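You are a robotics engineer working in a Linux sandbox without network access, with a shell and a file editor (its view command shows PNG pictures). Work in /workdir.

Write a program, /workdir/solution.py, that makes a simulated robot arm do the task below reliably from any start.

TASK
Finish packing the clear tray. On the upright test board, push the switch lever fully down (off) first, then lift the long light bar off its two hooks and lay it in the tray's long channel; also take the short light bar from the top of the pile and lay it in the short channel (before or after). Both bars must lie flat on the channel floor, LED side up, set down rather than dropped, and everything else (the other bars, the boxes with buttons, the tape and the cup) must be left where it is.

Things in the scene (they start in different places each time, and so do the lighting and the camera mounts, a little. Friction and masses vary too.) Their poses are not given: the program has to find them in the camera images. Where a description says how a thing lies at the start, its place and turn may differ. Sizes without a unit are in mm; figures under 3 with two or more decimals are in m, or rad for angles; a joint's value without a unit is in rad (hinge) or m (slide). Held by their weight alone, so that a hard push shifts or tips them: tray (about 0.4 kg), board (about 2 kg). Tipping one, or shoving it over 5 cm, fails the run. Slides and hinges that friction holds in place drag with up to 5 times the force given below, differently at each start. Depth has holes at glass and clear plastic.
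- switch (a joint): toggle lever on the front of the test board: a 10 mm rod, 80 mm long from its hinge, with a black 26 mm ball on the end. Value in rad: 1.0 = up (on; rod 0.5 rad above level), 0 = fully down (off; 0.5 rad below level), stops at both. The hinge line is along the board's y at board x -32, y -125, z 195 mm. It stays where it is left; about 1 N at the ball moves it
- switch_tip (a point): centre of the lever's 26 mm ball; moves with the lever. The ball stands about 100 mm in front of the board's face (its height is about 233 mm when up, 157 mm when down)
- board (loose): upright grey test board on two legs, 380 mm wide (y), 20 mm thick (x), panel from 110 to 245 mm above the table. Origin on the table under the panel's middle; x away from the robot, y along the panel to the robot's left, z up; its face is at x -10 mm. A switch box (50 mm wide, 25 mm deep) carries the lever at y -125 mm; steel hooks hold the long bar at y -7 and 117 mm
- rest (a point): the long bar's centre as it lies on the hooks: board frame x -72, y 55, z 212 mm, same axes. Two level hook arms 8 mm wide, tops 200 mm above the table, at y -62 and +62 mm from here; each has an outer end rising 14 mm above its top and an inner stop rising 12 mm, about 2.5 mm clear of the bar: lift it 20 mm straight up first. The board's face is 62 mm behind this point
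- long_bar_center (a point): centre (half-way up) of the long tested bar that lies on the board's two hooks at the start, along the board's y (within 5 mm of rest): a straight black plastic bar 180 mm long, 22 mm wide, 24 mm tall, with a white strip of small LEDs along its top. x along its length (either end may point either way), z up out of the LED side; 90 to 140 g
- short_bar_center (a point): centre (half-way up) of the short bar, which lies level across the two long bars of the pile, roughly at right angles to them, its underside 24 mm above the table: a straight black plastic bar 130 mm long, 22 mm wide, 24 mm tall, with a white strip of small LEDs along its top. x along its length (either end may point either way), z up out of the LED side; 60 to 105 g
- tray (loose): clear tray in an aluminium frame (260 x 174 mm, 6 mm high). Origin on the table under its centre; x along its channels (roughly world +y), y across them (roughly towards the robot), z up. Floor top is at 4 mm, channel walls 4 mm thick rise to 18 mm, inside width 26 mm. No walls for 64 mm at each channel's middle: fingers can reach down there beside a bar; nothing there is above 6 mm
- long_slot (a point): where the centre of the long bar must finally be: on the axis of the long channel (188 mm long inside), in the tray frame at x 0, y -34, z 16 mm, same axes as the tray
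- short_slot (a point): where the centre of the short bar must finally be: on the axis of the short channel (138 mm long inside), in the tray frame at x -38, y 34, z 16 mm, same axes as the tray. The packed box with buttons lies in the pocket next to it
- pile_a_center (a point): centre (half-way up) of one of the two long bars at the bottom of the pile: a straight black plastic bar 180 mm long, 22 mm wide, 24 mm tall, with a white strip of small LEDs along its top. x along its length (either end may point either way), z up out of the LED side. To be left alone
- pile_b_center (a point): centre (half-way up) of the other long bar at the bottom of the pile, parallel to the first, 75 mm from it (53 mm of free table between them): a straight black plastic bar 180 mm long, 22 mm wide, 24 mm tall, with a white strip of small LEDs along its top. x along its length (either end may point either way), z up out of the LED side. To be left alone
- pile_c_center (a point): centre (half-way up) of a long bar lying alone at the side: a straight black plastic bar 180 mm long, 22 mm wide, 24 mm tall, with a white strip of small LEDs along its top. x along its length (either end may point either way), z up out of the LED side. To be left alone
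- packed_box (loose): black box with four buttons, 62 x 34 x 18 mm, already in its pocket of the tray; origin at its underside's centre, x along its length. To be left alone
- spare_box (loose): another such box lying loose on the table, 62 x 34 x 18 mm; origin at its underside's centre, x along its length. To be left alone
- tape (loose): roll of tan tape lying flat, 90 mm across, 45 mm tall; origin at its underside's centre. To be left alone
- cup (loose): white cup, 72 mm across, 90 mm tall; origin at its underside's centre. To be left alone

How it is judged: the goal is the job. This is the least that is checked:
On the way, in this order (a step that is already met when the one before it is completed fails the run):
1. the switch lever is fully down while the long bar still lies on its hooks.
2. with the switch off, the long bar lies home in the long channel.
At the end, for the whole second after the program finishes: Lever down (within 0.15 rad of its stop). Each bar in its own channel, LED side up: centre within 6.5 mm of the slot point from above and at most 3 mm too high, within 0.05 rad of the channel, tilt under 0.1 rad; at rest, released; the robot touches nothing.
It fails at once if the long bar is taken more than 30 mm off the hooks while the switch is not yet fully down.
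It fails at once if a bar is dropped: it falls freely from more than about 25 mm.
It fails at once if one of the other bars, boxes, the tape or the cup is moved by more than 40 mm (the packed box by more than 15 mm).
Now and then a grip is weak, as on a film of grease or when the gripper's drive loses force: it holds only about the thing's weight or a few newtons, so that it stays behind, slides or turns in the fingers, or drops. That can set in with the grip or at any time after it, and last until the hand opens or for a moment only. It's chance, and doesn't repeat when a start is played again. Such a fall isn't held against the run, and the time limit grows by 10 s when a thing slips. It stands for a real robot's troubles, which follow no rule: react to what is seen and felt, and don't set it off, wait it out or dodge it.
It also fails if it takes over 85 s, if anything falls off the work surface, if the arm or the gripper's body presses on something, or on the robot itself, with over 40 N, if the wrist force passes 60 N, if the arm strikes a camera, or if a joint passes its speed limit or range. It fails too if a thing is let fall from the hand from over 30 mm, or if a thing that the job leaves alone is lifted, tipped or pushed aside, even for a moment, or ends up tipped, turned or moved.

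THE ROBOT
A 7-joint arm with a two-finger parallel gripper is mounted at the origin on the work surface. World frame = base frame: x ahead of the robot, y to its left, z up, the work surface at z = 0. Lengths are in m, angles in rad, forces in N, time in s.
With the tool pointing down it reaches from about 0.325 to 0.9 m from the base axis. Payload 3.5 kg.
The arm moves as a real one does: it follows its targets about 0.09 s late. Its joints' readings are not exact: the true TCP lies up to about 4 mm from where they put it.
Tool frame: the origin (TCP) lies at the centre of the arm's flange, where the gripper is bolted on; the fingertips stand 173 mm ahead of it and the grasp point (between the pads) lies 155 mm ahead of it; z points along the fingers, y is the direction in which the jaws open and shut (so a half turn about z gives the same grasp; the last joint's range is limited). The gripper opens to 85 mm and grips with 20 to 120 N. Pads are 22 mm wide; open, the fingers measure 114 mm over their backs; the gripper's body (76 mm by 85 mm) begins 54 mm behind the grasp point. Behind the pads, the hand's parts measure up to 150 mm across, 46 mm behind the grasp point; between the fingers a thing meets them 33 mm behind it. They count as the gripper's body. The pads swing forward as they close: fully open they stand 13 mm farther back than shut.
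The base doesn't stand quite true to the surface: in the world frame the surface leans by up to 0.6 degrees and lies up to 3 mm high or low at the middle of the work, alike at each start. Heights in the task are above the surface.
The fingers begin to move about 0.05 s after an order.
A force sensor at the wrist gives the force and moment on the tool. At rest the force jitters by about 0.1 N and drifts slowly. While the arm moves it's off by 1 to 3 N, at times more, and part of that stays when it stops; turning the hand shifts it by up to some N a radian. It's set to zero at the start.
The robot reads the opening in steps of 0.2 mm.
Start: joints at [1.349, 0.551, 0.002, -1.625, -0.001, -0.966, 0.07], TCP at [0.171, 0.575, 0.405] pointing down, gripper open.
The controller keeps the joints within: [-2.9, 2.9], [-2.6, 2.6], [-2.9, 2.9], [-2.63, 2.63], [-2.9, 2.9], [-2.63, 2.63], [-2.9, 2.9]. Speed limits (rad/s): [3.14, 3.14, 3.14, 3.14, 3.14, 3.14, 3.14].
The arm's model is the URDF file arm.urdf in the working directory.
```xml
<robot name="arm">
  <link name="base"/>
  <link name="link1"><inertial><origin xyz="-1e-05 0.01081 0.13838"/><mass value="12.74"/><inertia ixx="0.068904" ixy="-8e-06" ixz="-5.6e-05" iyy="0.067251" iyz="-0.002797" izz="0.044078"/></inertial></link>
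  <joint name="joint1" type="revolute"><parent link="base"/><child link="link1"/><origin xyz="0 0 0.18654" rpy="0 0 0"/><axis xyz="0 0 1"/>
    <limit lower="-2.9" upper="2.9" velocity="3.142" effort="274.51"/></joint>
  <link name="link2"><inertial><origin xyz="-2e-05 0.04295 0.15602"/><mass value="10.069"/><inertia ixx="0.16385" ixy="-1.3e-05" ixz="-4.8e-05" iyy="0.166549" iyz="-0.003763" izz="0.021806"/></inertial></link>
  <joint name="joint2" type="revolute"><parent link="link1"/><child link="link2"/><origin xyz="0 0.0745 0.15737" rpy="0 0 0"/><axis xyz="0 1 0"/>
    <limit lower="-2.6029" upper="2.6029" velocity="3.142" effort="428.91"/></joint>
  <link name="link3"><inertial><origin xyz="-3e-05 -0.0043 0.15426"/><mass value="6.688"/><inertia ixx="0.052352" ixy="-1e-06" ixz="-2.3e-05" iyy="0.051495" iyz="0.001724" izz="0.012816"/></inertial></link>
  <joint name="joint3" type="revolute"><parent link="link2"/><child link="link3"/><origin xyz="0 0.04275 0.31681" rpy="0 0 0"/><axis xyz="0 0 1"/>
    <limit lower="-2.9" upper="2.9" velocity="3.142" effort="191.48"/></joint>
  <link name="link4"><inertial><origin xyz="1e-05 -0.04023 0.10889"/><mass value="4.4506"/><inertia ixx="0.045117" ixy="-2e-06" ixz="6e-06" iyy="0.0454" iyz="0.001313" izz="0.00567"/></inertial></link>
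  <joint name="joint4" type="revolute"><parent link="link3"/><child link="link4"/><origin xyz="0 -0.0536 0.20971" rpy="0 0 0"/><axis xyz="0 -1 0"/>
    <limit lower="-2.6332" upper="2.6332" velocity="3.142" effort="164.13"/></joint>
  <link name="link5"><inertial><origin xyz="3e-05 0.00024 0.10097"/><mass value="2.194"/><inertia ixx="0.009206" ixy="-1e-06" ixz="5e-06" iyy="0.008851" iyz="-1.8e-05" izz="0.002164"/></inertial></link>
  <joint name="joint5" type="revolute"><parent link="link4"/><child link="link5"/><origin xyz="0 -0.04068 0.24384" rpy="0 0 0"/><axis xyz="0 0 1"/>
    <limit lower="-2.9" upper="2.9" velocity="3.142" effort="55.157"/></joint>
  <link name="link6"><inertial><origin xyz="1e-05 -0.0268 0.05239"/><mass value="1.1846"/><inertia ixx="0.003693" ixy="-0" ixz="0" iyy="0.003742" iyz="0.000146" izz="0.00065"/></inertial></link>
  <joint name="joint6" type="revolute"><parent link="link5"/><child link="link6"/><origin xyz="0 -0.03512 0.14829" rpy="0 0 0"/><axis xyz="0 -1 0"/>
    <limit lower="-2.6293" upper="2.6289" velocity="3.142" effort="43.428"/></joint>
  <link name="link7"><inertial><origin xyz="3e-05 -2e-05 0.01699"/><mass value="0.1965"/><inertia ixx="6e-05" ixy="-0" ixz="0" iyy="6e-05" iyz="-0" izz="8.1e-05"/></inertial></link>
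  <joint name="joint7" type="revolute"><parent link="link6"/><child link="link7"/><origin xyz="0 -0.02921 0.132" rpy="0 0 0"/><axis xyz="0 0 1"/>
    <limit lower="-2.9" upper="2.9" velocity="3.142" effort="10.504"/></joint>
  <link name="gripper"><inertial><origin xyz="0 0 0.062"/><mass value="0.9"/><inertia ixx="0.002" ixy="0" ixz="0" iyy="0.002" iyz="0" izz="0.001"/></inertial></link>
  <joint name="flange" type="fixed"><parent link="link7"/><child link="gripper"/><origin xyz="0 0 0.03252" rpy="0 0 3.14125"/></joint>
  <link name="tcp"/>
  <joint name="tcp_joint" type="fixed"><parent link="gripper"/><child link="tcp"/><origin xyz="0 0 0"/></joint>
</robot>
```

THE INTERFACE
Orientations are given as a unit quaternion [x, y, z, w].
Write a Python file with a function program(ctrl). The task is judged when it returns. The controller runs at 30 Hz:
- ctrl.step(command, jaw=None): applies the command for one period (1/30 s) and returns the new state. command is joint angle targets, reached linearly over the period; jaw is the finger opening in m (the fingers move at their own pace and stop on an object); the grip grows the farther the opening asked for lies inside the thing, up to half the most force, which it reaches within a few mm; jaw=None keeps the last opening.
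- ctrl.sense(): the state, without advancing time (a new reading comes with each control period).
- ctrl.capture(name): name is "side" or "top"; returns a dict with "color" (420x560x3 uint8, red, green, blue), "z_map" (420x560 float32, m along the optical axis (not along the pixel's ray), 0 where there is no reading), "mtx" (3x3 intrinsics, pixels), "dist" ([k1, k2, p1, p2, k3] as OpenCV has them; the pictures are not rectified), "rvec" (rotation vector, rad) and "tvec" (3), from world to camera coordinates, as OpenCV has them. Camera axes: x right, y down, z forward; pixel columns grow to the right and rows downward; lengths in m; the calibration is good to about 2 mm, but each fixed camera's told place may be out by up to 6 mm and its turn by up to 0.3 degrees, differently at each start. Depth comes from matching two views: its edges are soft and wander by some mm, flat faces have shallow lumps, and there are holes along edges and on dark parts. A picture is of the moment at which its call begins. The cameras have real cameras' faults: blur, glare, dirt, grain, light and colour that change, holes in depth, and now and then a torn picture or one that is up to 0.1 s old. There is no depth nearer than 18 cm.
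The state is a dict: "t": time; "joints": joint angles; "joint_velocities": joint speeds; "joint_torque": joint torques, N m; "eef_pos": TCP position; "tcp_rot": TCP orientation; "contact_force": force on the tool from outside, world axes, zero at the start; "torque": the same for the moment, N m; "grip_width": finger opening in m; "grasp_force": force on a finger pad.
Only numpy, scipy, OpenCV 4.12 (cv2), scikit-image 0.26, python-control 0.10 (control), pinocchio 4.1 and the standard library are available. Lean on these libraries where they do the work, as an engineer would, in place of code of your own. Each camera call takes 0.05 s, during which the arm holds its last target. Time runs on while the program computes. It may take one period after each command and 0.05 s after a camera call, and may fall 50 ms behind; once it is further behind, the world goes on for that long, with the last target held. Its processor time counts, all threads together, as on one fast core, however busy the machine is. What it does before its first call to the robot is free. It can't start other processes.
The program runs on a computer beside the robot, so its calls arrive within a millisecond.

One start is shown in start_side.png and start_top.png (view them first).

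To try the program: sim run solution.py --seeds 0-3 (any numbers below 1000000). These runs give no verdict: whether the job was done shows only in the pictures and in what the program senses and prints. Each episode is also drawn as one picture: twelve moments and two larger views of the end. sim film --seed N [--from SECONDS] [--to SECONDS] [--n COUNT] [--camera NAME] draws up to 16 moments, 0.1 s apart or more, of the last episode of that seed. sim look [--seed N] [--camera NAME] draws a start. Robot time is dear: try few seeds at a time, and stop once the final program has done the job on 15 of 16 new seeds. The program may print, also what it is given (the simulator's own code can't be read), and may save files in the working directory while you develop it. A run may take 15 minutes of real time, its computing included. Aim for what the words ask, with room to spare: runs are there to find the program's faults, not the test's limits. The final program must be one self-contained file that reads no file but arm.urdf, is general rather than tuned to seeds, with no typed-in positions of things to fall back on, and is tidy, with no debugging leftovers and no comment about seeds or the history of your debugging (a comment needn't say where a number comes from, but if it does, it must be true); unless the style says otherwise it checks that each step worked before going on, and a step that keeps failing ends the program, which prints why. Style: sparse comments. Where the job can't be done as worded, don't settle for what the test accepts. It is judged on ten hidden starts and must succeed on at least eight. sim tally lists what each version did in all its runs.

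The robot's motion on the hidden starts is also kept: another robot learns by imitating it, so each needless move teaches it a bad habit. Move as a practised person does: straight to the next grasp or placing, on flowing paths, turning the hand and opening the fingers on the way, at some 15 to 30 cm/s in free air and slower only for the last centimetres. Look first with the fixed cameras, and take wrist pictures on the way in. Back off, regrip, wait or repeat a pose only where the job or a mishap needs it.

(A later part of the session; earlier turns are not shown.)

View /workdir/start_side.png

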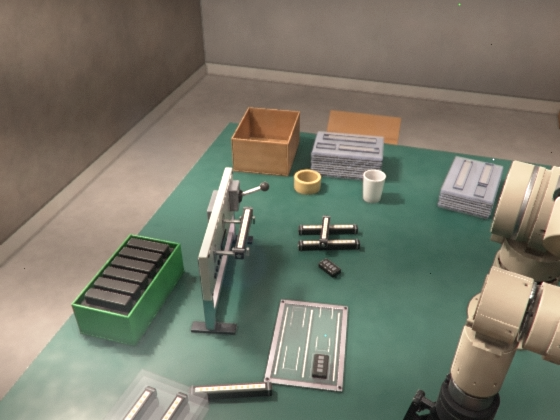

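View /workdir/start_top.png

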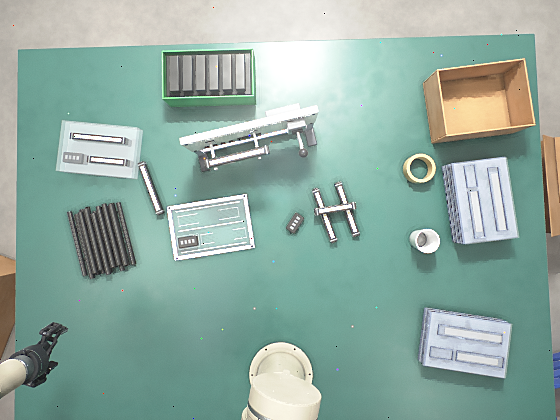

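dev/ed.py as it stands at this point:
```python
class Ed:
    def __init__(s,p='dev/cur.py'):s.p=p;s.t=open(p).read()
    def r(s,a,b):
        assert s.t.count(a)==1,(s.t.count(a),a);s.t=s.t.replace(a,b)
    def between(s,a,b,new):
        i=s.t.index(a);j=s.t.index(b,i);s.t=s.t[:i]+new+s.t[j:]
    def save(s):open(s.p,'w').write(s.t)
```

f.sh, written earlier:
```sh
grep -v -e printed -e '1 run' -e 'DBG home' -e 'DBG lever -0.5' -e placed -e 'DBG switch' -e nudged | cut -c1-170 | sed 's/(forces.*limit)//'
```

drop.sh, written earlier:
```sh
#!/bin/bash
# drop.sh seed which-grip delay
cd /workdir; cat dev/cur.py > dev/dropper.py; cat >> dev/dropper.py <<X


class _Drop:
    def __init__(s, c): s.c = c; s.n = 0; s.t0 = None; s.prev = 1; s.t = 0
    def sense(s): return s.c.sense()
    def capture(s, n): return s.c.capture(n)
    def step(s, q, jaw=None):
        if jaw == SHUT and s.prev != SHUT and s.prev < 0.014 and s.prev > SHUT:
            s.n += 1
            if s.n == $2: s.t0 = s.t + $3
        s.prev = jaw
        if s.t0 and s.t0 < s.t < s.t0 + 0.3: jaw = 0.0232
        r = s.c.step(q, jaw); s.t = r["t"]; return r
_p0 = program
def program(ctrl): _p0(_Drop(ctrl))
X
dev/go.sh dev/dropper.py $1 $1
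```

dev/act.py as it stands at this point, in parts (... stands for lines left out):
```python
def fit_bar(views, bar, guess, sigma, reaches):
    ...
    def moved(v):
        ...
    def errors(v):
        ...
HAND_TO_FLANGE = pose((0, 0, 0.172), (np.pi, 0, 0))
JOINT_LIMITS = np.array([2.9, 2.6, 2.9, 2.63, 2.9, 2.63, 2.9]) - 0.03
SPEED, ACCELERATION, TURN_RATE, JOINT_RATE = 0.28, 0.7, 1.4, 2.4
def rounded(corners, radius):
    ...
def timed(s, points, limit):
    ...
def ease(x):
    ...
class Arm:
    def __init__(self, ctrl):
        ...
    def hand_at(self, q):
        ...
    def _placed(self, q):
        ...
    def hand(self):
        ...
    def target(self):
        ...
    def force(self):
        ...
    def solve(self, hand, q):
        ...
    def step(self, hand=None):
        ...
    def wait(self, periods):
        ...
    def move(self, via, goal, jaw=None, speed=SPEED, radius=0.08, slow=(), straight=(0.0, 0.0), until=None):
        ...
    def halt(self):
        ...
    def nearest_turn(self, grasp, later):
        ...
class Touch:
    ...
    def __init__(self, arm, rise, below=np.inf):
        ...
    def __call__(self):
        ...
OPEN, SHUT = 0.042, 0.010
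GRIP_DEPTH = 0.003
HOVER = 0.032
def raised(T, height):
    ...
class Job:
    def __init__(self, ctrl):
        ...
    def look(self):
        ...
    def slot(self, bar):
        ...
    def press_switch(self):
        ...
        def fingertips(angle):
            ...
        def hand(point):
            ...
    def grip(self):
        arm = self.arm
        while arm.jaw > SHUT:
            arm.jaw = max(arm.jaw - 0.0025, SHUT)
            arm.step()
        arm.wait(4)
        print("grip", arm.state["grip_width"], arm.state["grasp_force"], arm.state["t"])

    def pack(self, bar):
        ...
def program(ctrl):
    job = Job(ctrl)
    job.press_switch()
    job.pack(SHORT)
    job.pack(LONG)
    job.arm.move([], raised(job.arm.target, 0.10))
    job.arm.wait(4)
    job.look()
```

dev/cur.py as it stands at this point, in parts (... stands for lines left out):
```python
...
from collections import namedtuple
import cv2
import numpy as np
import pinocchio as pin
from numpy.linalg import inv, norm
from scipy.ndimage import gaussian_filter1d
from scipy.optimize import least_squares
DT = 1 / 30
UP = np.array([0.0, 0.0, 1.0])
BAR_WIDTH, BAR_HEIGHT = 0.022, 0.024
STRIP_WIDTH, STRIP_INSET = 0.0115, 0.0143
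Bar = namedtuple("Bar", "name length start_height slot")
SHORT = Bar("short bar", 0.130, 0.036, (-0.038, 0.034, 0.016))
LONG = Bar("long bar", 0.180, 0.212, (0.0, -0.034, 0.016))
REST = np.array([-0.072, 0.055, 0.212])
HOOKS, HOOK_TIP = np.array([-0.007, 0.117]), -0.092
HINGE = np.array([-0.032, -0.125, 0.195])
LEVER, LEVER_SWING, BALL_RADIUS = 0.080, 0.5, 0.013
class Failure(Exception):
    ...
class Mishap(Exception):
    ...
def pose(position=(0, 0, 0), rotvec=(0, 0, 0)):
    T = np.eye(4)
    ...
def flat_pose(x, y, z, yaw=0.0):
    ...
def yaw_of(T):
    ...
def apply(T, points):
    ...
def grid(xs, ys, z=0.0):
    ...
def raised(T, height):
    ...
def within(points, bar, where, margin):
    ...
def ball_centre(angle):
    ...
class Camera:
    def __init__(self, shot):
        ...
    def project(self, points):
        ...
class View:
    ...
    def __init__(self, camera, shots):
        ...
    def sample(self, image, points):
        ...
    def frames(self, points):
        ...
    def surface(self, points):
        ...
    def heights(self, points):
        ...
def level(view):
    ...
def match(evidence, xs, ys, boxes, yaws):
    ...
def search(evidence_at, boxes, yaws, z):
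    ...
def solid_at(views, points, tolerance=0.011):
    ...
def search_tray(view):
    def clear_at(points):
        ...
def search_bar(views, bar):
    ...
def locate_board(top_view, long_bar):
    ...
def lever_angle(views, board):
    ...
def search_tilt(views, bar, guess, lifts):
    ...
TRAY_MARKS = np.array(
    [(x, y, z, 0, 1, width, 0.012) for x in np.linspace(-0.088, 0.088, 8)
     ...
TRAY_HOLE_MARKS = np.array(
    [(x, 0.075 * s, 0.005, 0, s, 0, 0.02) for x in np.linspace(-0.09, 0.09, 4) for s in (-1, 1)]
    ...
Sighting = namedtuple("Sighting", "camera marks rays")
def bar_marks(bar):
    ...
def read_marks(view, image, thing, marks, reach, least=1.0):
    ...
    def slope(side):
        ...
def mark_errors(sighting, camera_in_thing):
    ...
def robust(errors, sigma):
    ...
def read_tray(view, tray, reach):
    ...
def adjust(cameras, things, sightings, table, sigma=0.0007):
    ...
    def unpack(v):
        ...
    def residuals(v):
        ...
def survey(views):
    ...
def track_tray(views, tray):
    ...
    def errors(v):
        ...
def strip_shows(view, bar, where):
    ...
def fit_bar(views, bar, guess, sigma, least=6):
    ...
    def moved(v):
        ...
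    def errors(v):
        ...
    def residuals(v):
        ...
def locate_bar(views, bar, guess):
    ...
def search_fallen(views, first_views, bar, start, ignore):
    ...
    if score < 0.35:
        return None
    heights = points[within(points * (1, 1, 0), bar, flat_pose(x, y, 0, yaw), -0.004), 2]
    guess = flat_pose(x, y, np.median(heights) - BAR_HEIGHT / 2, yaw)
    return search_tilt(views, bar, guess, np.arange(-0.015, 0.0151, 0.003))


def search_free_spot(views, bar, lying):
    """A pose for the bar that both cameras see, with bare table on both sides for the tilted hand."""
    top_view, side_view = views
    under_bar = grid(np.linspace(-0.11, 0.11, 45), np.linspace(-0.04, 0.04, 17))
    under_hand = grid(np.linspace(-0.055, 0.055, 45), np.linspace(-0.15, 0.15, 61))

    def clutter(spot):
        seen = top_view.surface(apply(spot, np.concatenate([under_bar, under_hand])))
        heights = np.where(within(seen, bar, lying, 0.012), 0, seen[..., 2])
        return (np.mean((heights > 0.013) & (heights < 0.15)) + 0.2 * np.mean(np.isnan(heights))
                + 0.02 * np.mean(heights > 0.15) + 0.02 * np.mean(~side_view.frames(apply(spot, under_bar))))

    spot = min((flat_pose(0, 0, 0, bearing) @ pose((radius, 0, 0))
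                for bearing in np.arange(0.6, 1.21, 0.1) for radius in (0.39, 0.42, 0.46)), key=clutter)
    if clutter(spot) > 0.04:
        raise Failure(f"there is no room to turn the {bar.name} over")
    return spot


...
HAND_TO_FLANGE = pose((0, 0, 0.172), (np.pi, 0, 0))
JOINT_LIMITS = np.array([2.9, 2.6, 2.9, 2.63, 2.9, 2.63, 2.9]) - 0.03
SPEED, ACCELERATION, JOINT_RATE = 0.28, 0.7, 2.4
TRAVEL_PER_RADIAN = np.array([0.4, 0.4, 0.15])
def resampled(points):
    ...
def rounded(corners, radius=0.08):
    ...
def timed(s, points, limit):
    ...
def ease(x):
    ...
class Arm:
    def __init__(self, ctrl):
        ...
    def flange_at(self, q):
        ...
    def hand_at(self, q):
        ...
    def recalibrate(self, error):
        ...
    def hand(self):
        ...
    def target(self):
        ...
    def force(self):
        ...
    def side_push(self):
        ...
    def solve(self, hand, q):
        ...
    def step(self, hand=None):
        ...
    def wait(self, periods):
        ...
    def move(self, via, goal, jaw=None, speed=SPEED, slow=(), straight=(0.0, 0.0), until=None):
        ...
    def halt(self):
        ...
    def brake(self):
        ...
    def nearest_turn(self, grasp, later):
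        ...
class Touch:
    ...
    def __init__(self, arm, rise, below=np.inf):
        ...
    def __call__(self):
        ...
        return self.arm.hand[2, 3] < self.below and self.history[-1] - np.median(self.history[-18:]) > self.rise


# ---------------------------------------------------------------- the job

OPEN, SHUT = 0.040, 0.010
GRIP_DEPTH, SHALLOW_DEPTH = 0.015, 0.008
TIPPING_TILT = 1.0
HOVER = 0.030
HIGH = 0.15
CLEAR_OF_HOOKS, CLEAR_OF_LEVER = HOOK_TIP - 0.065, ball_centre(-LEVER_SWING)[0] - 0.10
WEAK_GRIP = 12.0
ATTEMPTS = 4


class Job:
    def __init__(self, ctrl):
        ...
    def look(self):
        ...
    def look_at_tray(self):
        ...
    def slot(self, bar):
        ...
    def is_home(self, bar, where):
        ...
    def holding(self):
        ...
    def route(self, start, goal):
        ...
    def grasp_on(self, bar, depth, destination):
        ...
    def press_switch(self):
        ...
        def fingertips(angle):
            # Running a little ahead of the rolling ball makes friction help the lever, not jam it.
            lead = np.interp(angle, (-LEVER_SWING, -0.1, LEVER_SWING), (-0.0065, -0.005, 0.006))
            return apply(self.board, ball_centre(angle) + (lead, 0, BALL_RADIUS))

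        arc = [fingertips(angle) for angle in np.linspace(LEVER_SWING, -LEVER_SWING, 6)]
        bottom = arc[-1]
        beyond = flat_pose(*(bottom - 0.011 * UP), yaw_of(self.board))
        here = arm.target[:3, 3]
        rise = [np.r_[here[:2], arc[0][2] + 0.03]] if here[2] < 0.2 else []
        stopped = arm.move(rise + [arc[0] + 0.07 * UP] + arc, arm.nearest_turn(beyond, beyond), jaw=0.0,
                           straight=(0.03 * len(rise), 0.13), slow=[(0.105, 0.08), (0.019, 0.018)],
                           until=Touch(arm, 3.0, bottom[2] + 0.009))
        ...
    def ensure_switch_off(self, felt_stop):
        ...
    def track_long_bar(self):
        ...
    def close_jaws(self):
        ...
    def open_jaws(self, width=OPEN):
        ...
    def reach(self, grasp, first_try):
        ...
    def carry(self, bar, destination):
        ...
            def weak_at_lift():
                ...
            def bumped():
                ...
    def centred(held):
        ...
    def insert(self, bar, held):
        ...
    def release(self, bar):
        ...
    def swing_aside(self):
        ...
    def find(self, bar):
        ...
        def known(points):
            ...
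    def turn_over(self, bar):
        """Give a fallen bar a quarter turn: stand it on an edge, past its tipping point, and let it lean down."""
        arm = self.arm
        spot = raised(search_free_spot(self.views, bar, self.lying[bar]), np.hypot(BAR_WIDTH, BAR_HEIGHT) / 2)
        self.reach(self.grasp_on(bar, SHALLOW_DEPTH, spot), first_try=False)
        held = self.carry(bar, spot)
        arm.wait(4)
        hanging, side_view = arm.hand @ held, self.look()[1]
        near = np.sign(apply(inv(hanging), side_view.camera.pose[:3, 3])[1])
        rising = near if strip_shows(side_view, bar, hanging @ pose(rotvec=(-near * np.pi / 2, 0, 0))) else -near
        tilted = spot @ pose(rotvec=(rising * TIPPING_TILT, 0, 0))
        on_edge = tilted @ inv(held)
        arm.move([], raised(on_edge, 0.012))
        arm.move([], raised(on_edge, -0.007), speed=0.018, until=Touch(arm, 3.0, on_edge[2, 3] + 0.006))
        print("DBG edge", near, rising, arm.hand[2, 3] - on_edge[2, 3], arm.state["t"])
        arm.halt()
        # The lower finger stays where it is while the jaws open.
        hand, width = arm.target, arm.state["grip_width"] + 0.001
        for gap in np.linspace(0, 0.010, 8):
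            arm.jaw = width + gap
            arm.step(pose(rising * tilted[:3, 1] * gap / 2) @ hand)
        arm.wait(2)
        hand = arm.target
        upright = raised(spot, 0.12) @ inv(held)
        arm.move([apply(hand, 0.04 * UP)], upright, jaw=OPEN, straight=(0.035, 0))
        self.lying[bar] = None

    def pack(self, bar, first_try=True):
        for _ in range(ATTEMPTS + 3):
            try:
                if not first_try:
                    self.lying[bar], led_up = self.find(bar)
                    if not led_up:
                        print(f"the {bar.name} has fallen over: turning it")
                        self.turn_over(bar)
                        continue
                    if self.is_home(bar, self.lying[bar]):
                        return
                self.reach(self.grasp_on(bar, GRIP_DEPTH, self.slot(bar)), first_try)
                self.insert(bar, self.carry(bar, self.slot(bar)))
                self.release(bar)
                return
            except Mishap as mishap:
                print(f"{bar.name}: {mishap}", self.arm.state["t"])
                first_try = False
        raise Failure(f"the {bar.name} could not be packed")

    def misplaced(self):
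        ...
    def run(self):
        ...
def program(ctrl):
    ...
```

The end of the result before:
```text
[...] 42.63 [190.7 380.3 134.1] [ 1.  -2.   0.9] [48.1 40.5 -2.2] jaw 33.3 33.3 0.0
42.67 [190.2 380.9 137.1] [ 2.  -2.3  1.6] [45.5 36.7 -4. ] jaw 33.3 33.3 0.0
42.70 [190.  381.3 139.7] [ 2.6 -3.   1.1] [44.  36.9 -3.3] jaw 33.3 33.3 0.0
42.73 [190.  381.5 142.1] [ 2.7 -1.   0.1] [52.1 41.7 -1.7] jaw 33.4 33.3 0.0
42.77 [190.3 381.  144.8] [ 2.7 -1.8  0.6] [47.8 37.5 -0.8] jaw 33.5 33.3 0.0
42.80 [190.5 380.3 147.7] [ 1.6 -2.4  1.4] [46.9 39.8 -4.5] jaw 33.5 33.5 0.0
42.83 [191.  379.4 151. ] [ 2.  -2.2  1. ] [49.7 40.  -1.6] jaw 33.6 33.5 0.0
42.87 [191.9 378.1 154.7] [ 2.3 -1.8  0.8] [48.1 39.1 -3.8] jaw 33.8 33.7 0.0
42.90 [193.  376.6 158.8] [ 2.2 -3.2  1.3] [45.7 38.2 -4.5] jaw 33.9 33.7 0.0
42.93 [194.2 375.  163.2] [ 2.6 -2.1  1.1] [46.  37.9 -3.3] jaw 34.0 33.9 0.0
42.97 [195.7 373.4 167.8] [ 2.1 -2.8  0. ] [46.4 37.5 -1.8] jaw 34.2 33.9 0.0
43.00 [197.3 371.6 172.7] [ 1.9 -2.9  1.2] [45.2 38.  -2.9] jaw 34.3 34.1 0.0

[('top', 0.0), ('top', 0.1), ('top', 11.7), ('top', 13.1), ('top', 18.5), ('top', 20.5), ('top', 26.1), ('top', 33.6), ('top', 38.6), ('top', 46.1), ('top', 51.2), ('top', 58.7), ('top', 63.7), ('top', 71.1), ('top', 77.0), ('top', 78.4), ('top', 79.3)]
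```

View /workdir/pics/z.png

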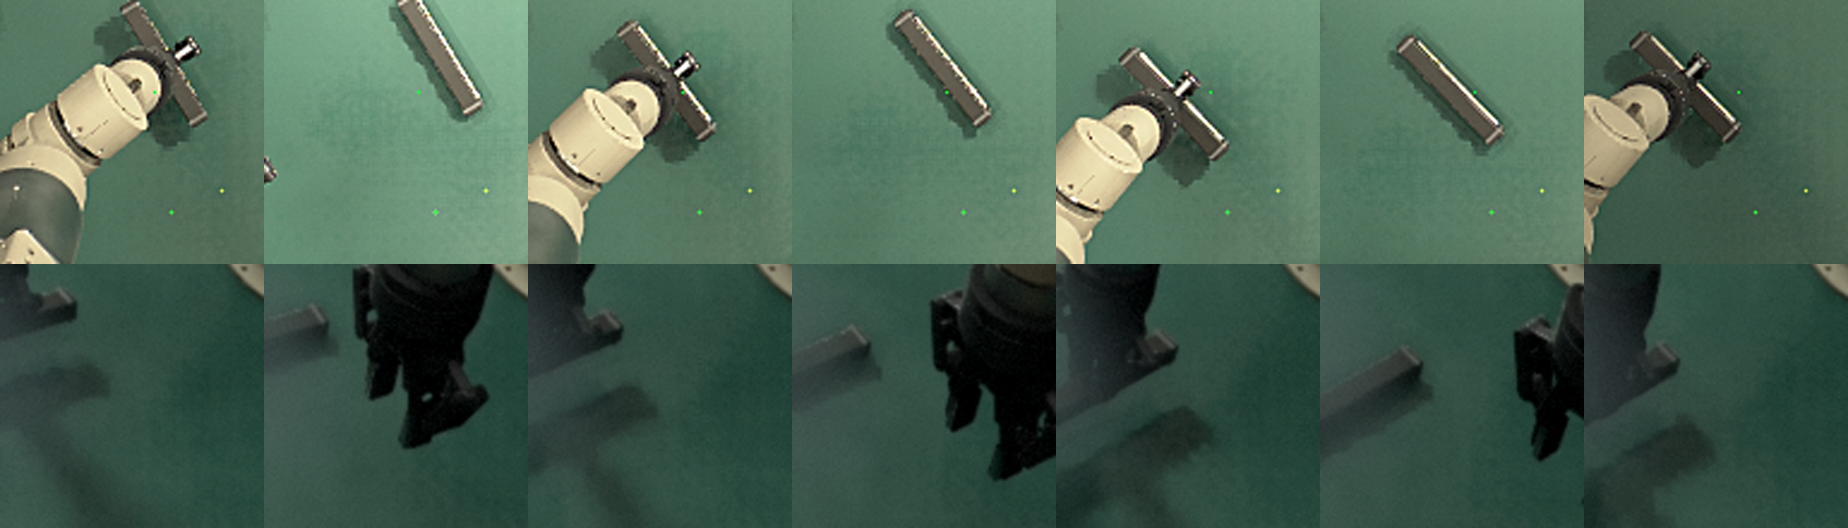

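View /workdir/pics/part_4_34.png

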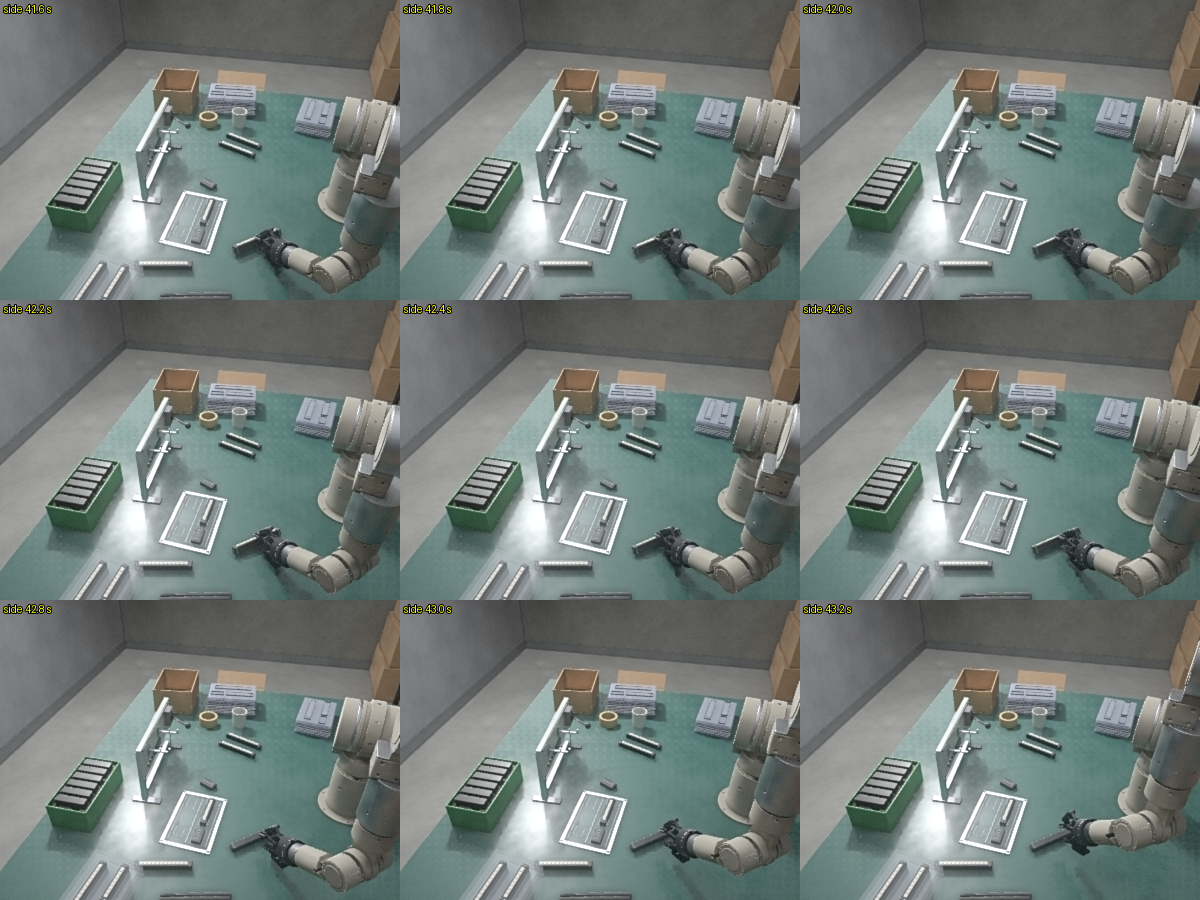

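```bash
cd /workdir; python - <<'E'
import sys;sys.path.insert(0,'dev')
from ed import Ed
e=Ed()
e.between('''        arm.wait(4)
        hanging''','''        self.lying[bar] = None''','''        upside_down = arm.state["grip_width"] < ON_SIDE_WIDTH
        for rising in (-1, 1):
            on_edge = spot @ pose(rotvec=(rising * TIPPING_TILT, 0, 0)) @ inv(held)
            arm.move([], raised(on_edge, 0.012))
            if upside_down or rising > 0:
                break
            arm.wait(3)
            if strip_shows(self.look()[0], bar, arm.hand @ held @ pose(rotvec=(np.pi / 2, 0, 0))):
                break
        arm.move([], raised(on_edge, -0.007), speed=0.018, until=Touch(arm, 3.0, on_edge[2, 3] + 0.006))
        print("DBG edge", upside_down, rising, arm.hand[2, 3] - on_edge[2, 3], arm.state["t"])
        arm.halt()
        # With the jaws barely open, the upper finger draws the bar over as the hand backs away.
        arm.jaw = arm.state["grip_width"] + 0.004
        hand, back = arm.target, -rising * spot[:3, 1]
        arm.move([hand[:3, 3] + 0.002 * UP], pose(0.025 * back + 0.004 * UP) @ hand, speed=0.05)
        upright = pose(0.03 * back + 0.12 * UP) @ spot @ inv(held)
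        arm.move([], upright, jaw=OPEN, straight=(0.02, 0))
''')
e.r("TIPPING_TILT = 1.0\n","TIPPING_TILT = 1.0\nON_SIDE_WIDTH = 0.0213\n")
e.r("and let it lean down.","and draw it over.")
e.r('''def search_free_spot(views, bar, lying):
    """A pose for the bar that both cameras see, with''','''def search_free_spot(top_view, bar, lying):
    """A pose for the bar on the robot's left, with''')
e.r("    top_view, side_view = views\n","")
e.r('''0.2 * np.mean(np.isnan(heights))
                + 0.02 * np.mean(heights > 0.15) + 0.02 * np.mean(~side_view.frames(apply(spot, under_bar))))''','''0.2 * np.mean(np.isnan(heights))
                + 0.02 * np.mean(heights > 0.15))''')
e.r("search_free_spot(self.views,","search_free_spot(self.views[0],")
e.r("np.arange(0.6, 1.21, 0.1) for radius in (0.39, 0.42, 0.46)","np.arange(0.6, 1.11, 0.1) for radius in (0.42, 0.46, 0.5)")
e.save()
E
(dev/drop.sh 34 2 1.4; dev/drop.sh 35 2 1.1;  dev/drop.sh 36 1 1.2 ) | sh dev/f.sh
```

```text
seed 34: ran (43.33 s, 0.87 s of it while the program computed)
  peaks : {'wrist_N': 13.67, 'joint_speed': 0.59}
    DBG grip 0.020592 59.08422231674194 9.0 [ 0.  0. -3.]
    DBG seen [ 0.51  1.28 -0.2 ] [-0.   0.9 -0.1] 11.7333
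    DBG grip 0.020592 59.23055291175842 16.1667 [-0.  0. -3.]
    long bar: it slipped out of the fingers 18.0667
    the long bar has fallen over: turning it
    DBG grip 0.022879999999999998 57.13088864693418 24.2417 [-0.  -0.6  4. ]
    DBG edge False -1 0.0008029557197373124 29.175
    DBG grip 0.0208 58.93478751182556 37.35 [-0. -0. -3.]
    DBG seen [-2.13  0.11  2.7 ] [-0.   10.11 -1.06] 39.5833
    DBG final [array([ 0.01,  0.83, -0.63]), array([-0.94, -0.52, -0.19])] -0.5
    done: the switch is off and both bars are in the tray
seed 34 drawn, picture: /workdir/pics/film_39_34.png
seed 35: ran (55.24 s, 1.18 s of it while the program computed)
  peaks : {'wrist_N': 15.22, 'joint_speed': 0.61}
    DBG grip 0.020592 59.07664954662323 8.55 [-0.  0. -3.]
    DBG seen [-0.14  0.6  -0.61] [-0.   -1.43 -3.88] 11.0167
    DBG grip 0.020592 59.406259059906006 15.3833 [-0.  0. -3.]
    long bar: it slipped out of the fingers 16.9833
    the long bar has fallen over: turning it
    DBG grip 0.020176 58.66982817649841 22.6167 [0. 0. 4.]
    DBG edge True -1 -0.0012076137013222396 27.65
    the long bar has fallen over: turning it
    DBG grip 0.022255999999999998 58.94377648830414 35.8917 [-0. -0.  4.]
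    DBG edge False -1 -0.002215473157204658 40.625
    DBG grip 0.020592 59.29797649383545 48.9667 [-0. -0. -3.]
    DBG seen [-0.37  0.15 -0.1 ] [ -0.   -12.9   -3.52] 51.5
    DBG final [array([-0.07,  0.6 , -0.62]), array([ 0.38, -0.21,  0.21])] -0.5
    done: the switch is off and both bars are in the tray
seed 35 drawn, picture: /workdir/pics/film_40_35.png
seed 36: ran (23.88 s, 0.22 s of it while the program computed)
  peaks : {'wrist_N': 9.56, 'joint_speed': 0.56}
    DBG grip 0.020592 59.099825620651245 8.85 [ 0.  0. -3.]
    weak grip on the short bar: gripping again 9.0833
    DBG grip 0.020592 58.93534004688263 10.0833 [ 0.  0. -3.]
    weak grip on the short bar: gripping again 10.1167
    DBG grip 0.020592 58.95817816257477 10.95 [ 0.  0. -3.]
    DBG seen [-0.91  1.24  0.84] [-0.   11.61  0.29] 13.4167
    DBG grip 0.020592 59.56957519054413 17.65 [-0.  0. -3.]
    DBG seen [0.63 0.25 1.38] [-0.    4.89 -0.85] 20.2833
    DBG final [array([1.39, 0.02, 0.11]), array([-0.88,  0.03,  0.  ])] -0.5
    done: the switch is off and both bars are in the tray
seed 36 drawn, picture: /workdir/pics/film_41_36.png
```

```bash
cd /workdir; cp dev/cur.py dev/keep.py; python - <<'E'
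import sys;sys.path.insert(0,'dev')
from ed import Ed
e=Ed()
e.r("if upside_down or rising > 0:","if rising > 0:")
e.r("if strip_shows(self.look()[0], bar, arm.hand @ held @ pose(rotvec=(np.pi / 2, 0, 0))):","if False:")
e.r("until=Touch(arm, 3.0, bottom[2] + 0.009))","until=Touch(arm, 3.0, bottom[2] + 0.009) if self.hand_seen else lambda: arm.hand[2, 3] < bottom[2] + 0.02)")
e.r('''                        self.turn_over(bar)
''','''                        self.turn_over(bar); print(self.find(bar)[1]); raise Failure("end of test")
''')
e.save()
E
dev/drop.sh 34 2 1.4 | cut -c1-150; cp dev/keep.py dev/cur.py; python dev/pl.py 34 >/dev/null; sed -n '/^# -* the arm/,$p' dev/cur.py; wc -l dev/cur.py
```

```text
seed 34: ran (45.43 s, 0.86 s of it while the program computed)
  peaks (forces smoothed over 0.04 s; joint_speed as a share of its limit): {'wrist_N': 24.11, 'joint_speed': 0.67}
  printed:
    DBG switch True -18.0 5.2917
    DBG grip 0.020384 59.20374155044556 8.225 [ 0.  0. -3.]
    DBG seen [0.55 1.42 0.25] [ 0.    3.06 -0.07] 10.9583
    DBG placed [ 0.23 -0.4   1.16] 12.0917
    DBG home [-0.04 -0.43  0.37]
    DBG lever -0.3
    the lever is not down: pressing it again
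    DBG switch True 1.9 17.0917
    DBG lever -0.5
    DBG nudged [-0.05 -0.24 -0.04]
    DBG grip 0.020384 59.63066875934601 21.2583 [-0.  0. -3.]
    long bar: it slipped out of the fingers 23.1583
    the long bar has fallen over: turning it
    DBG grip 0.019968 63.30938000231981 30.2833 [-0.   4.2  4. ]
    DBG edge True 1 0.0005342321229953144 39.0167
    the tray has moved
    False
    stopped: end of test
seed 34 drawn, picture: /workdir/pics/film_42_34.png
1 run
# ---------------------------------------------------------------- the arm

HAND_TO_FLANGE = pose((0, 0, 0.172), (np.pi, 0, 0))
JOINT_LIMITS = np.array([2.9, 2.6, 2.9, 2.63, 2.9, 2.63, 2.9]) - 0.03
SPEED, ACCELERATION, JOINT_RATE = 0.28, 0.7, 2.4
TRAVEL_PER_RADIAN = np.array([0.4, 0.4, 0.15])


def resampled(points):
    """Arc lengths and points, evenly spaced about 0.5 mm apart, along a polyline."""
    s = np.r_[0, np.cumsum(norm(np.diff(points, axis=0), axis=1))]
    even = np.linspace(0, s[-1], int(s[-1] / 0.0005) + 40)
    return even, np.stack([np.interp(even, s, p) for p in points.T], axis=1)


def rounded(corners, radius=0.08):
    """The polyline with its corners cut by parabolas."""
    corners = [c for i, c in enumerate(corners) if i == 0 or norm(c - corners[i - 1]) > 1e-6]
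    t = np.linspace(0, 1, 120)[:, None]
    points = [corners[0]]
    for a, b, c in zip(corners, corners[1:], corners[2:]):
        enter, leave = (b + (p - b) * min(radius / norm(p - b), 0.5) for p in (a, c))
        points += list((1 - t) ** 2 * enter + 2 * t * (1 - t) * b + t ** 2 * leave)
    return np.array(points + [corners[-1]])


def timed(s, points, limit):
    """Distance along the path at each control period, under the speed and acceleration limits."""
    ds = max(s[1], 1e-9)
    bend = norm(np.gradient(np.gradient(points, ds, axis=0), ds, axis=0), axis=1)
    v = np.minimum(limit, np.sqrt(ACCELERATION / (bend + 1e-6)))
    v[[0, -1]] = 0
    budget = 2 * ACCELERATION * s
    v2 = np.minimum.accumulate(v ** 2 - budget) + budget
    v2 = np.minimum.accumulate((v2 + budget)[::-1])[::-1] - budget
    v = np.sqrt(np.maximum(v2, 1e-10))
    t = np.r_[0, np.cumsum(2 * ds / (v[1:] + v[:-1]))]
    steps = np.interp(np.arange(-2, t[-1] / DT + 3) * DT, t, s)
    return np.convolve(steps, np.ones(3) / 3, "valid")[1:]


def ease(x):
    x = np.clip(x, 0, 1)
    return x * x * (3 - 2 * x)


class Arm:
    def __init__(self, ctrl):
        self.ctrl = ctrl
        self.model = pin.buildModelFromUrdf("arm.urdf")
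        self.data = self.model.createData()
        self.tcp = self.model.getFrameId("tcp")
        self.table = np.eye(4)
        self.state = ctrl.sense()
        self.q = np.array(self.state["joints"], float)
        self.last_step = np.zeros(7)
        self.jaw = 0.085

    def flange_at(self, q):
        pin.forwardKinematics(self.model, self.data, np.asarray(q, float))
        return pin.updateFramePlacement(self.model, self.data, self.tcp)

    def hand_at(self, q):
        return inv(self.table) @ self.flange_at(q).homogeneous @ inv(HAND_TO_FLANGE)

    def recalibrate(self, error):
        """Account for the hand standing `error` away from where the joints put it."""
        self.table = self.table @ pose(-error)

    @property
    def hand(self):
        return self.hand_at(self.state["joints"])

    @property
    def target(self):
        return self.hand_at(self.q)

    @property
    def force(self):
        return np.array(self.state["contact_force"])

    @property
    def side_push(self):
        """The force on the fingertips along the jaws' travel, from the moment, which is the quieter signal."""
        along_pads = (self.table @ self.target)[:3, 0]
        return np.array(self.state["torque"]) @ along_pads / HAND_TO_FLANGE[2, 3]

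    def solve(self, hand, q):
        """Inverse kinematics from q, with the redundant third joint held still."""
        goal, q, free = pin.SE3(self.table @ hand @ HAND_TO_FLANGE), q.copy(), [0, 1, 3, 4, 5, 6]
        for _ in range(30):
            error = pin.log6(self.flange_at(q).actInv(goal)).vector
            if norm(error) < 1e-6:
                return q
            J = pin.computeFrameJacobian(self.model, self.data, q, self.tcp)[:, free]
            q[free] += J.T @ np.linalg.solve(J @ J.T + 1e-6 * np.eye(6), error)
        raise Failure("a pose is out of the arm's reach")

    def step(self, hand=None):
        goal = self.q if hand is None else self.solve(hand, self.q)
        if (np.abs(goal) > JOINT_LIMITS).any():
            raise Failure("a pose is beyond a joint's range")
        start = self.q
        parts = int(np.abs(goal - start).max() / (JOINT_RATE * DT)) + 1
        self.last_step = (goal - start) / parts
        for k in range(parts):
            self.q = start + (goal - start) * (k + 1) / parts
            self.state = self.ctrl.step(self.q, self.jaw)

    def wait(self, periods):
        for _ in range(periods):
            self.step()

    def move(self, via, goal, jaw=None, speed=SPEED, slow=(), straight=(0.0, 0.0), until=None):
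        """Flow through the points `via` to the pose `goal`; returns True if `until()` cut the move short.

        `slow` lists (distance from the goal, speed) limits. The hand turns and the jaws move
        everywhere but on the first and last `straight` metres.
        """
        start, start_jaw = self.target, self.jaw
        s, points = resampled(rounded([start[:3, 3], *via, goal[:3, 3]]))
        first, last = min(straight[0], 0.3 * s[-1]), min(straight[1], 0.4 * s[-1])
        shares = ease((s - first) / max(s[-1] - first - last, 1e-9))
        turn = pin.log3(start[:3, :3].T @ goal[:3, :3])
        # Turning counts as a fourth direction of travel, so that the same limits keep it smooth.
        sweep = max(norm(turn * TRAVEL_PER_RADIAN), 1e-6)
        s, points = resampled(np.c_[points, shares * sweep])
        limit = np.full(len(s), speed)
        for distance, cap in slow:
            limit = np.where(s >= s[-1] - distance, np.minimum(limit, cap), limit)
        for d in timed(s, points, limit):
            *position, swept = (np.interp(d, s, p) for p in points.T)
            hand = start @ pose(rotvec=turn * swept / sweep)
            hand[:3, 3] = position
            if jaw is not None:
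                self.jaw = start_jaw + (jaw - start_jaw) * swept / sweep
            self.step(hand)
            if until is not None and until():
                return True
        return False

    def halt(self):
        """Stop at a contact, taking back the lead that the targets have over the arm."""
        self.step(self.hand)

    def brake(self):
        """Come smoothly to rest in free air."""
        for share in (0.75, 0.5, 0.25, 0.0):
            self.q = self.q + share * self.last_step
            self.state = self.ctrl.step(self.q, self.jaw)

    def nearest_turn(self, grasp, later):
        """Of a grasp and its half-turn twin, the nearer one that also leaves the wrist room at `later`."""
        now = self.target
        options = []
        for twin in (np.eye(4), flat_pose(0, 0, 0, np.pi)):
            wrist, last, turns = [self.q[6]], now, []
            for hand in (grasp @ twin, later @ twin):
                turns.append(yaw_of(inv(last) @ hand))
                swing = np.arctan2(hand[1, 3], hand[0, 3]) - np.arctan2(last[1, 3], last[0, 3])
                wrist.append(wrist[-1] + swing - turns[-1])
                last = hand
            options.append((np.abs(wrist[1:]).max() > 2.7, abs(turns[0]), grasp @ twin))
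        return min(options, key=lambda option: option[:2])[2]


class Touch:
    """Feels the upward force rise above its recent level, which the sensor's drift doesn't do."""

    def __init__(self, arm, rise, below=np.inf):
        self.arm, self.rise, self.below, self.history = arm, rise, below, []

    def __call__(self):
        self.history.append(self.arm.force[2])
        return self.arm.hand[2, 3] < self.below and self.history[-1] - np.median(self.history[-18:]) > self.rise


# ---------------------------------------------------------------- the job

OPEN, SHUT = 0.040, 0.010
GRIP_DEPTH, SHALLOW_DEPTH = 0.015, 0.008
TIPPING_TILT = 1.0
ON_SIDE_WIDTH = 0.0213
HOVER = 0.030
HIGH = 0.15
CLEAR_OF_HOOKS, CLEAR_OF_LEVER = HOOK_TIP - 0.065, ball_centre(-LEVER_SWING)[0] - 0.10
WEAK_GRIP = 12.0
ATTEMPTS = 4


class Job:
    def __init__(self, ctrl):
        self.ctrl = ctrl
        self.arm = Arm(ctrl)
        shots = {"top": [], "side": []}
        for _ in range(2):
            for name in shots:
                shots[name].append(ctrl.capture(name))
        self.cameras = {name: Camera(shots[name][0]) for name in shots}
        self.first_views = self.views = [View(self.cameras[name], shots[name]) for name in shots]
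        self.arm.table, things = survey(self.first_views)
        self.tray = things.pop("tray")
        self.starts, self.lying = things, dict(things)
        self.board = locate_board(self.first_views[0], things[LONG])
        self.hand_seen = False

    def look(self):
        shots = {name: self.ctrl.capture(name) for name in self.cameras}
        self.views = [View(camera, [shots[name]]) for name, camera in self.cameras.items()]
        return self.views

    def look_at_tray(self):
        """A tray that seems to have moved is looked at twice, in case the picture was at fault."""
        for _ in range(2):
            tray = track_tray(self.look(), self.tray)
            change = inv(self.tray) @ tray
            if abs(change[0, 3]) < 0.0015 and abs(change[1, 3]) + 0.09 * abs(yaw_of(change)) < 0.0008:
                return self.views
        print("the tray has moved")
        self.tray = tray
        return self.views

    def slot(self, bar):
        return self.tray @ pose(bar.slot)

    def is_home(self, bar, where):
        error = inv(self.slot(bar)) @ where
        return (np.abs(error[:3, 3]) < (0.0055, 0.003, 0.004)).all() and np.abs(error[1:3, 0]).max() < 0.04

    def holding(self):
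        return abs(self.arm.state["grip_width"] - BAR_WIDTH) < 0.0045

    def route(self, start, goal):
        """Corners of a path that leaves and arrives vertically, clear of the lever and the hooks."""
        a, b = apply(inv(self.board), [start, goal])
        out = np.array([-1.0, 0, 0])
        if b[2] > HIGH > a[2]:
            corners = [a + 0.08 * UP, b + 0.10 * out + 0.06 * UP, b + 0.06 * UP]
        elif a[2] > HIGH > b[2] and a[0] > REST[0] - 0.02:
            corners = [a + 0.05 * UP, a + 0.05 * UP + 0.10 * out, b + 0.08 * UP]
        elif a[2] > HIGH > b[2]:
            corners = [a + 0.02 * UP + 0.01 * out, b + 0.12 * UP]
        else:
            corners = [np.r_[p[:2], max(a[2], b[2]) + 0.045] for p in (a, b)]
        if b[2] < HIGH < a[2] and b[0] > CLEAR_OF_HOOKS and HINGE[1] - 0.05 < b[1] < 0.19:
            corners[-1:] = [np.array([CLEAR_OF_LEVER, b[1], b[2] + h]) for h in (0.14, 0.05)] + [b + 0.05 * UP]
        for i, (p, q) in enumerate(zip(corners, corners[1:])):
            if min(p[1], q[1]) < HINGE[1] - 0.02 and max(p[1], q[1]) > HINGE[1] + 0.02:
                passing = p + (q - p) * (HINGE[1] - p[1]) / (q[1] - p[1])
                if passing[0] > CLEAR_OF_LEVER:
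                    corners.insert(i + 1, np.r_[CLEAR_OF_LEVER - 0.01, passing[1:]])
                    break
        return list(apply(self.board, corners))

    def grasp_on(self, bar, depth, destination):
        """The hand's pose for a grip as near the bar's middle as the board leaves room for."""
        for along in (0, 0.008, -0.008, 0.016, -0.016):
            grasp = self.lying[bar] @ pose((along, 0, BAR_HEIGHT / 2 - depth))
            wrist = apply(inv(self.board) @ grasp, 0.17 * UP)
            to_hooks = np.hypot(min(wrist[0] - HOOK_TIP, 0), np.abs(wrist[1] - HOOKS).min())
            to_ball = norm(wrist[:2] - ball_centre(-LEVER_SWING)[:2])
            beside_board = abs(wrist[1]) > 0.26
            if grasp[2, 3] > HIGH or beside_board or wrist[0] < -0.085 and to_hooks > 0.048 and to_ball > 0.06:
                return self.arm.nearest_turn(grasp, destination)
        raise Failure(f"the {bar.name} lies too close to the board to be gripped")

    def press_switch(self):
        arm = self.arm

        def fingertips(angle):
            # Running a little ahead of the rolling ball makes friction help the lever, not jam it.
            lead = np.interp(angle, (-LEVER_SWING, -0.1, LEVER_SWING), (-0.0065, -0.005, 0.006))
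            return apply(self.board, ball_centre(angle) + (lead, 0, BALL_RADIUS))

        arc = [fingertips(angle) for angle in np.linspace(LEVER_SWING, -LEVER_SWING, 6)]
        bottom = arc[-1]
        beyond = flat_pose(*(bottom - 0.011 * UP), yaw_of(self.board))
        here = arm.target[:3, 3]
        rise = [np.r_[here[:2], arc[0][2] + 0.03]] if here[2] < 0.2 else []
        stopped = arm.move(rise + [arc[0] + 0.07 * UP] + arc, arm.nearest_turn(beyond, beyond), jaw=0.0,
                           straight=(0.03 * len(rise), 0.13), slow=[(0.105, 0.08), (0.019, 0.018)],
                           until=Touch(arm, 3.0, bottom[2] + 0.009))
        error = bottom[2] - arm.hand[2, 3]
        arm.halt()
        print("DBG switch", stopped, round(error * 1e3, 1), arm.state["t"])
        if stopped and abs(error) < 0.008 and not self.hand_seen:
            arm.recalibrate(np.clip(error, -0.005, 0.005) * UP)
        return stopped

    def ensure_switch_off(self, felt_stop):
        for _ in range(3):
            angle = lever_angle(self.views, self.board)
            print("DBG lever", angle)
            if felt_stop if angle is None else angle < -LEVER_SWING + 0.12:
                return
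            print("the lever is not down: pressing it again")
            felt_stop = self.press_switch()
            here = self.arm.target
            self.arm.move([here[:3, 3] + 0.03 * UP], pose(0.04 * UP - 0.14 * self.board[:3, 0]) @ here)
            self.look()
        raise Failure("the lever won't go down")

    def track_long_bar(self):
        """Pressing the switch can nudge the board."""
        seen = fit_bar(self.views, LONG, self.lying[LONG], (0.002, 0.004, 0.001, 0.005, 0.02), least=15)
        if seen is not None:
            print("DBG nudged", (inv(self.lying[LONG]) @ seen)[:3, 3] * 1e3)
            seen = flat_pose(*seen[:2, 3], LONG.start_height, yaw_of(seen))
            self.board = seen @ inv(self.lying[LONG]) @ self.board
            self.lying[LONG] = seen

    def close_jaws(self):
        """Close, giving way to whichever finger meets the bar first."""
        arm = self.arm
        hand, pushes = arm.target, []
        while arm.jaw > SHUT:
            arm.jaw = max(arm.jaw - (0.0013 if 0.019 < arm.jaw < 0.029 else 0.003), SHUT)
            pushes.append(arm.side_push)
            push = pushes[-1] - np.median(pushes[:4])
            if abs(push) > 0.6 and arm.state["grip_width"] > BAR_WIDTH + 0.002:
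                hand = hand @ pose((0, 0.0006 * np.sign(push), 0))
            arm.step(hand)

    def open_jaws(self, width=OPEN):
        while self.arm.jaw < width:
            self.arm.jaw = min(self.arm.jaw + 0.006, width)
            self.arm.step()

    def reach(self, grasp, first_try):
        arm = self.arm
        here, there = arm.target[:3, 3], grasp[:3, 3]
        via = [] if norm(here[:2] - there[:2]) < 0.008 else self.route(here, there)
        if first_try:
            slow, guard = [(0.025, 0.07)], Touch(arm, 7.0, there[2] + 0.025)
        else:
            slow, guard = [(0.035, 0.06), (0.022, 0.03)], Touch(arm, 4.0, there[2] + 0.03)
        width = OPEN if self.hand_seen else OPEN + 0.01
        if arm.move(via, grasp, jaw=width, straight=(0.02, 0.06), slow=slow, until=guard):
            arm.halt()
            if arm.hand[2, 3] > there[2] + 0.008:
                raise Mishap("the fingers met something on the way down")

    def carry(self, bar, destination):
        """Grip the bar and bring it over the destination; returns its pose in the hand."""
        arm = self.arm
        for _ in range(ATTEMPTS):
            self.close_jaws()
            print("DBG grip", arm.state["grip_width"], arm.state["grasp_force"], arm.state["t"], (inv(self.lying[bar]) @ arm.target)[:3, 3] * 1e3)
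            if not self.holding():
                raise Mishap("the grip missed")
            grasp = arm.target
            held = self.centred(inv(grasp) @ self.lying[bar])
            hover = raised(destination, HOVER) @ inv(held)
            bump = Touch(arm, 8.0, hover[2, 3] + 0.03)

            def weak_at_lift():
                return arm.state["grasp_force"] < WEAK_GRIP and norm(arm.hand[:3, 3] - grasp[:3, 3]) < 0.006

            def bumped():
                return bump() and norm(arm.hand[:3, 3] - grasp[:3, 3]) > 0.03

            if not arm.move(self.route(grasp[:3, 3], hover[:3, 3]), hover, straight=(0.03, 0.03),
                            until=lambda: weak_at_lift() or bumped() or not self.holding()):
                return held
            if not self.holding():
                arm.brake()
                raise Mishap("it slipped out of the fingers")
            if not weak_at_lift():
                arm.halt()
                return held
            print(f"weak grip on the {bar.name}: gripping again", arm.state["t"])
            arm.halt()
            arm.move([], grasp, speed=0.025, until=Touch(arm, 6.0))
            self.open_jaws(OPEN - 0.006)
            arm.move([], grasp, speed=0.025)
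        raise Failure(f"the grip on the {bar.name} stays weak")

    @staticmethod
    def centred(held):
        """The closed jaws leave a bar midway between them and square to the pads."""
        axis = held[:3, 0] * np.sign(held[0, 0])
        twin = flat_pose(0, 0, 0, np.pi * (held[0, 0] < 0))
        return pose(held[:3, 3] * (1, 0, 1), (0, -np.arctan2(axis[2], axis[0]), 0)) @ twin

    def insert(self, bar, held):
        """Measure the held bar against the tray, then lower it until it is felt on the channel's floor."""
        arm = self.arm
        for attempt in range(ATTEMPTS):
            if not self.holding():
                raise Mishap("it slipped out of the fingers")
            arm.wait(4)
            expected = arm.hand @ held
            seen = locate_bar(self.look_at_tray(), bar, expected)
            if seen is None:
                print(f"the {bar.name} is hard to see in the hand")
                if attempt == 0:
                    continue
                seen = expected
            change = inv(expected) @ seen
            print("DBG seen", change[:3, 3] * 1e3, pin.log3(change[:3, :3]) * 1e3, arm.state["t"])
            # The jaws centre the bar, so an offset across it is the hand's own.
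            arm.recalibrate(change[1, 3] * seen[:3, 1])
            self.hand_seen = True
            held = inv(arm.hand) @ seen
            home = self.slot(bar) @ inv(held)
            if abs(change[2, 0]) > 0.06 or norm(arm.hand[:2, 3] - home[:2, 3]) > 0.015:
                print(f"the {bar.name} has shifted in the fingers: realigning")
                arm.move([], raised(home, HOVER), speed=0.1)
                continue
            touch = Touch(arm, 3.0)
            arm.move([home[:3, 3] + 0.02 * UP], raised(home, -0.005), speed=0.06, straight=(0, 0.025),
                     slow=[(0.022, 0.03), (0.008, 0.014)], until=lambda: touch() or not self.holding())
            height = arm.hand[2, 3] - home[2, 3]
            arm.halt()
            print("DBG placed", (inv(home) @ arm.hand)[:3, 3] * 1e3, arm.state["t"])
            if height < 0.005:
                return
            if self.holding():
                print(f"the {bar.name} met the channel's rim: trying again")
                arm.move([], raised(home, HOVER), speed=0.1)
        if self.holding():
            raise Failure(f"the {bar.name} won't go into its channel")
        raise Mishap("it slipped out of the fingers")

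    def release(self, bar):
        self.open_jaws()
        self.lying[bar] = self.slot(bar)
        seen = locate_bar(self.look(), bar, self.slot(bar))
        print("DBG home", None if seen is None else (inv(self.slot(bar)) @ seen)[:3, 3] * 1e3)
        if seen is None or not self.is_home(bar, seen):
            raise Mishap("it doesn't lie home in its channel")

    def swing_aside(self):
        here = self.arm.target
        bearing = min(np.arctan2(here[1, 3], here[0, 3]) + 0.5, 1.7)
        aside = flat_pose(0.45 * np.cos(bearing), 0.45 * np.sin(bearing), max(here[2, 3], 0.18), yaw_of(here))
        self.arm.move([here[:3, 3] + 0.04 * UP], aside, straight=(0.03, 0))
        self.arm.wait(4)

    def find(self, bar):
        """Look for the bar where it last lay, then anywhere; returns its pose and whether its LED side is up."""
        arm = self.arm
        self.open_jaws()
        if self.lying[bar] is not None:
            arm.wait(6)
            seen = locate_bar(self.look_at_tray(), bar, self.lying[bar])
            if seen is not None and norm(seen[:3, 3] - self.lying[bar][:3, 3]) < 0.008:
                return seen, True
        other = LONG if bar is SHORT else SHORT

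        def known(points):
            hand = apply(inv(arm.hand), points)
            return (within(points, other, self.lying[other], 0.007)
                    | (norm(hand[:, :2], axis=1) < 0.09) & (hand[:, 2] > -0.01))

        for _ in range(2):
            self.swing_aside()
            rough = search_fallen(self.look_at_tray(), self.first_views, bar, self.starts[bar], known)
            if rough is not None:
                break
        else:
            raise Failure(f"the {bar.name} is nowhere to be seen")
        seen = fit_bar(self.views, bar, rough, (0.008, 0.006, 0.004, 0.04, 0.05))
        where = rough if seen is None or abs((inv(rough) @ seen)[1, 3]) > 0.007 else seen
        return where, strip_shows(self.views[0], bar, where)

    def turn_over(self, bar):
        """Give a fallen bar a quarter turn: stand it on an edge, past its tipping point, and draw it over."""
        arm = self.arm
        spot = raised(search_free_spot(self.views[0], bar, self.lying[bar]), np.hypot(BAR_WIDTH, BAR_HEIGHT) / 2)
        self.reach(self.grasp_on(bar, SHALLOW_DEPTH, spot), first_try=False)
        held = self.carry(bar, spot)
        upside_down = arm.state["grip_width"] < ON_SIDE_WIDTH
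        for rising in (-1, 1):
            on_edge = spot @ pose(rotvec=(rising * TIPPING_TILT, 0, 0)) @ inv(held)
            arm.move([], raised(on_edge, 0.012))
            if upside_down or rising > 0:
                break
            arm.wait(3)
            if strip_shows(self.look()[0], bar, arm.hand @ held @ pose(rotvec=(np.pi / 2, 0, 0))):
                break
        arm.move([], raised(on_edge, -0.007), speed=0.018, until=Touch(arm, 3.0, on_edge[2, 3] + 0.006))
        print("DBG edge", upside_down, rising, arm.hand[2, 3] - on_edge[2, 3], arm.state["t"])
        arm.halt()
        # With the jaws barely open, the upper finger draws the bar over as the hand backs away.
        arm.jaw = arm.state["grip_width"] + 0.004
        hand, back = arm.target, -rising * spot[:3, 1]
        arm.move([hand[:3, 3] + 0.002 * UP], pose(0.025 * back + 0.004 * UP) @ hand, speed=0.05)
        upright = pose(0.03 * back + 0.12 * UP) @ spot @ inv(held)
        arm.move([], upright, jaw=OPEN, straight=(0.02, 0))
        self.lying[bar] = None

    def pack(self, bar, first_try=True):
        for _ in range(ATTEMPTS + 3):
            try:
                if not first_try:
                    self.lying[bar], led_up = self.find(bar)
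                    if not led_up:
                        print(f"the {bar.name} has fallen over: turning it")
                        self.turn_over(bar)
                        continue
                    if self.is_home(bar, self.lying[bar]):
                        return
                self.reach(self.grasp_on(bar, GRIP_DEPTH, self.slot(bar)), first_try)
                self.insert(bar, self.carry(bar, self.slot(bar)))
                self.release(bar)
                return
            except Mishap as mishap:
                print(f"{bar.name}: {mishap}", self.arm.state["t"])
                first_try = False
        raise Failure(f"the {bar.name} could not be packed")

    def misplaced(self):
        views = self.look_at_tray()
        seen = {bar: locate_bar(views, bar, self.slot(bar)) for bar in (SHORT, LONG)}
        print("DBG final", [None if s is None else (inv(self.slot(b)) @ s)[:3, 3] * 1e3 for b, s in seen.items()], lever_angle(views, self.board))
        return [bar for bar, where in seen.items() if where is None or not self.is_home(bar, where)]

    def run(self):
        felt_stop = self.press_switch()
        self.pack(SHORT)
        self.ensure_switch_off(felt_stop)
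        self.track_long_bar()
        self.pack(LONG)
        self.arm.move([], raised(self.arm.target, 0.09))
        for bar in self.misplaced():
            self.pack(bar, first_try=False)
            self.arm.move([], raised(self.arm.target, 0.09))


def program(ctrl):
    try:
        Job(ctrl).run()
        print("done: the switch is off and both bars are in the tray")
    except Failure as failure:
        print(f"stopped: {failure}")
1031 dev/cur.py
```

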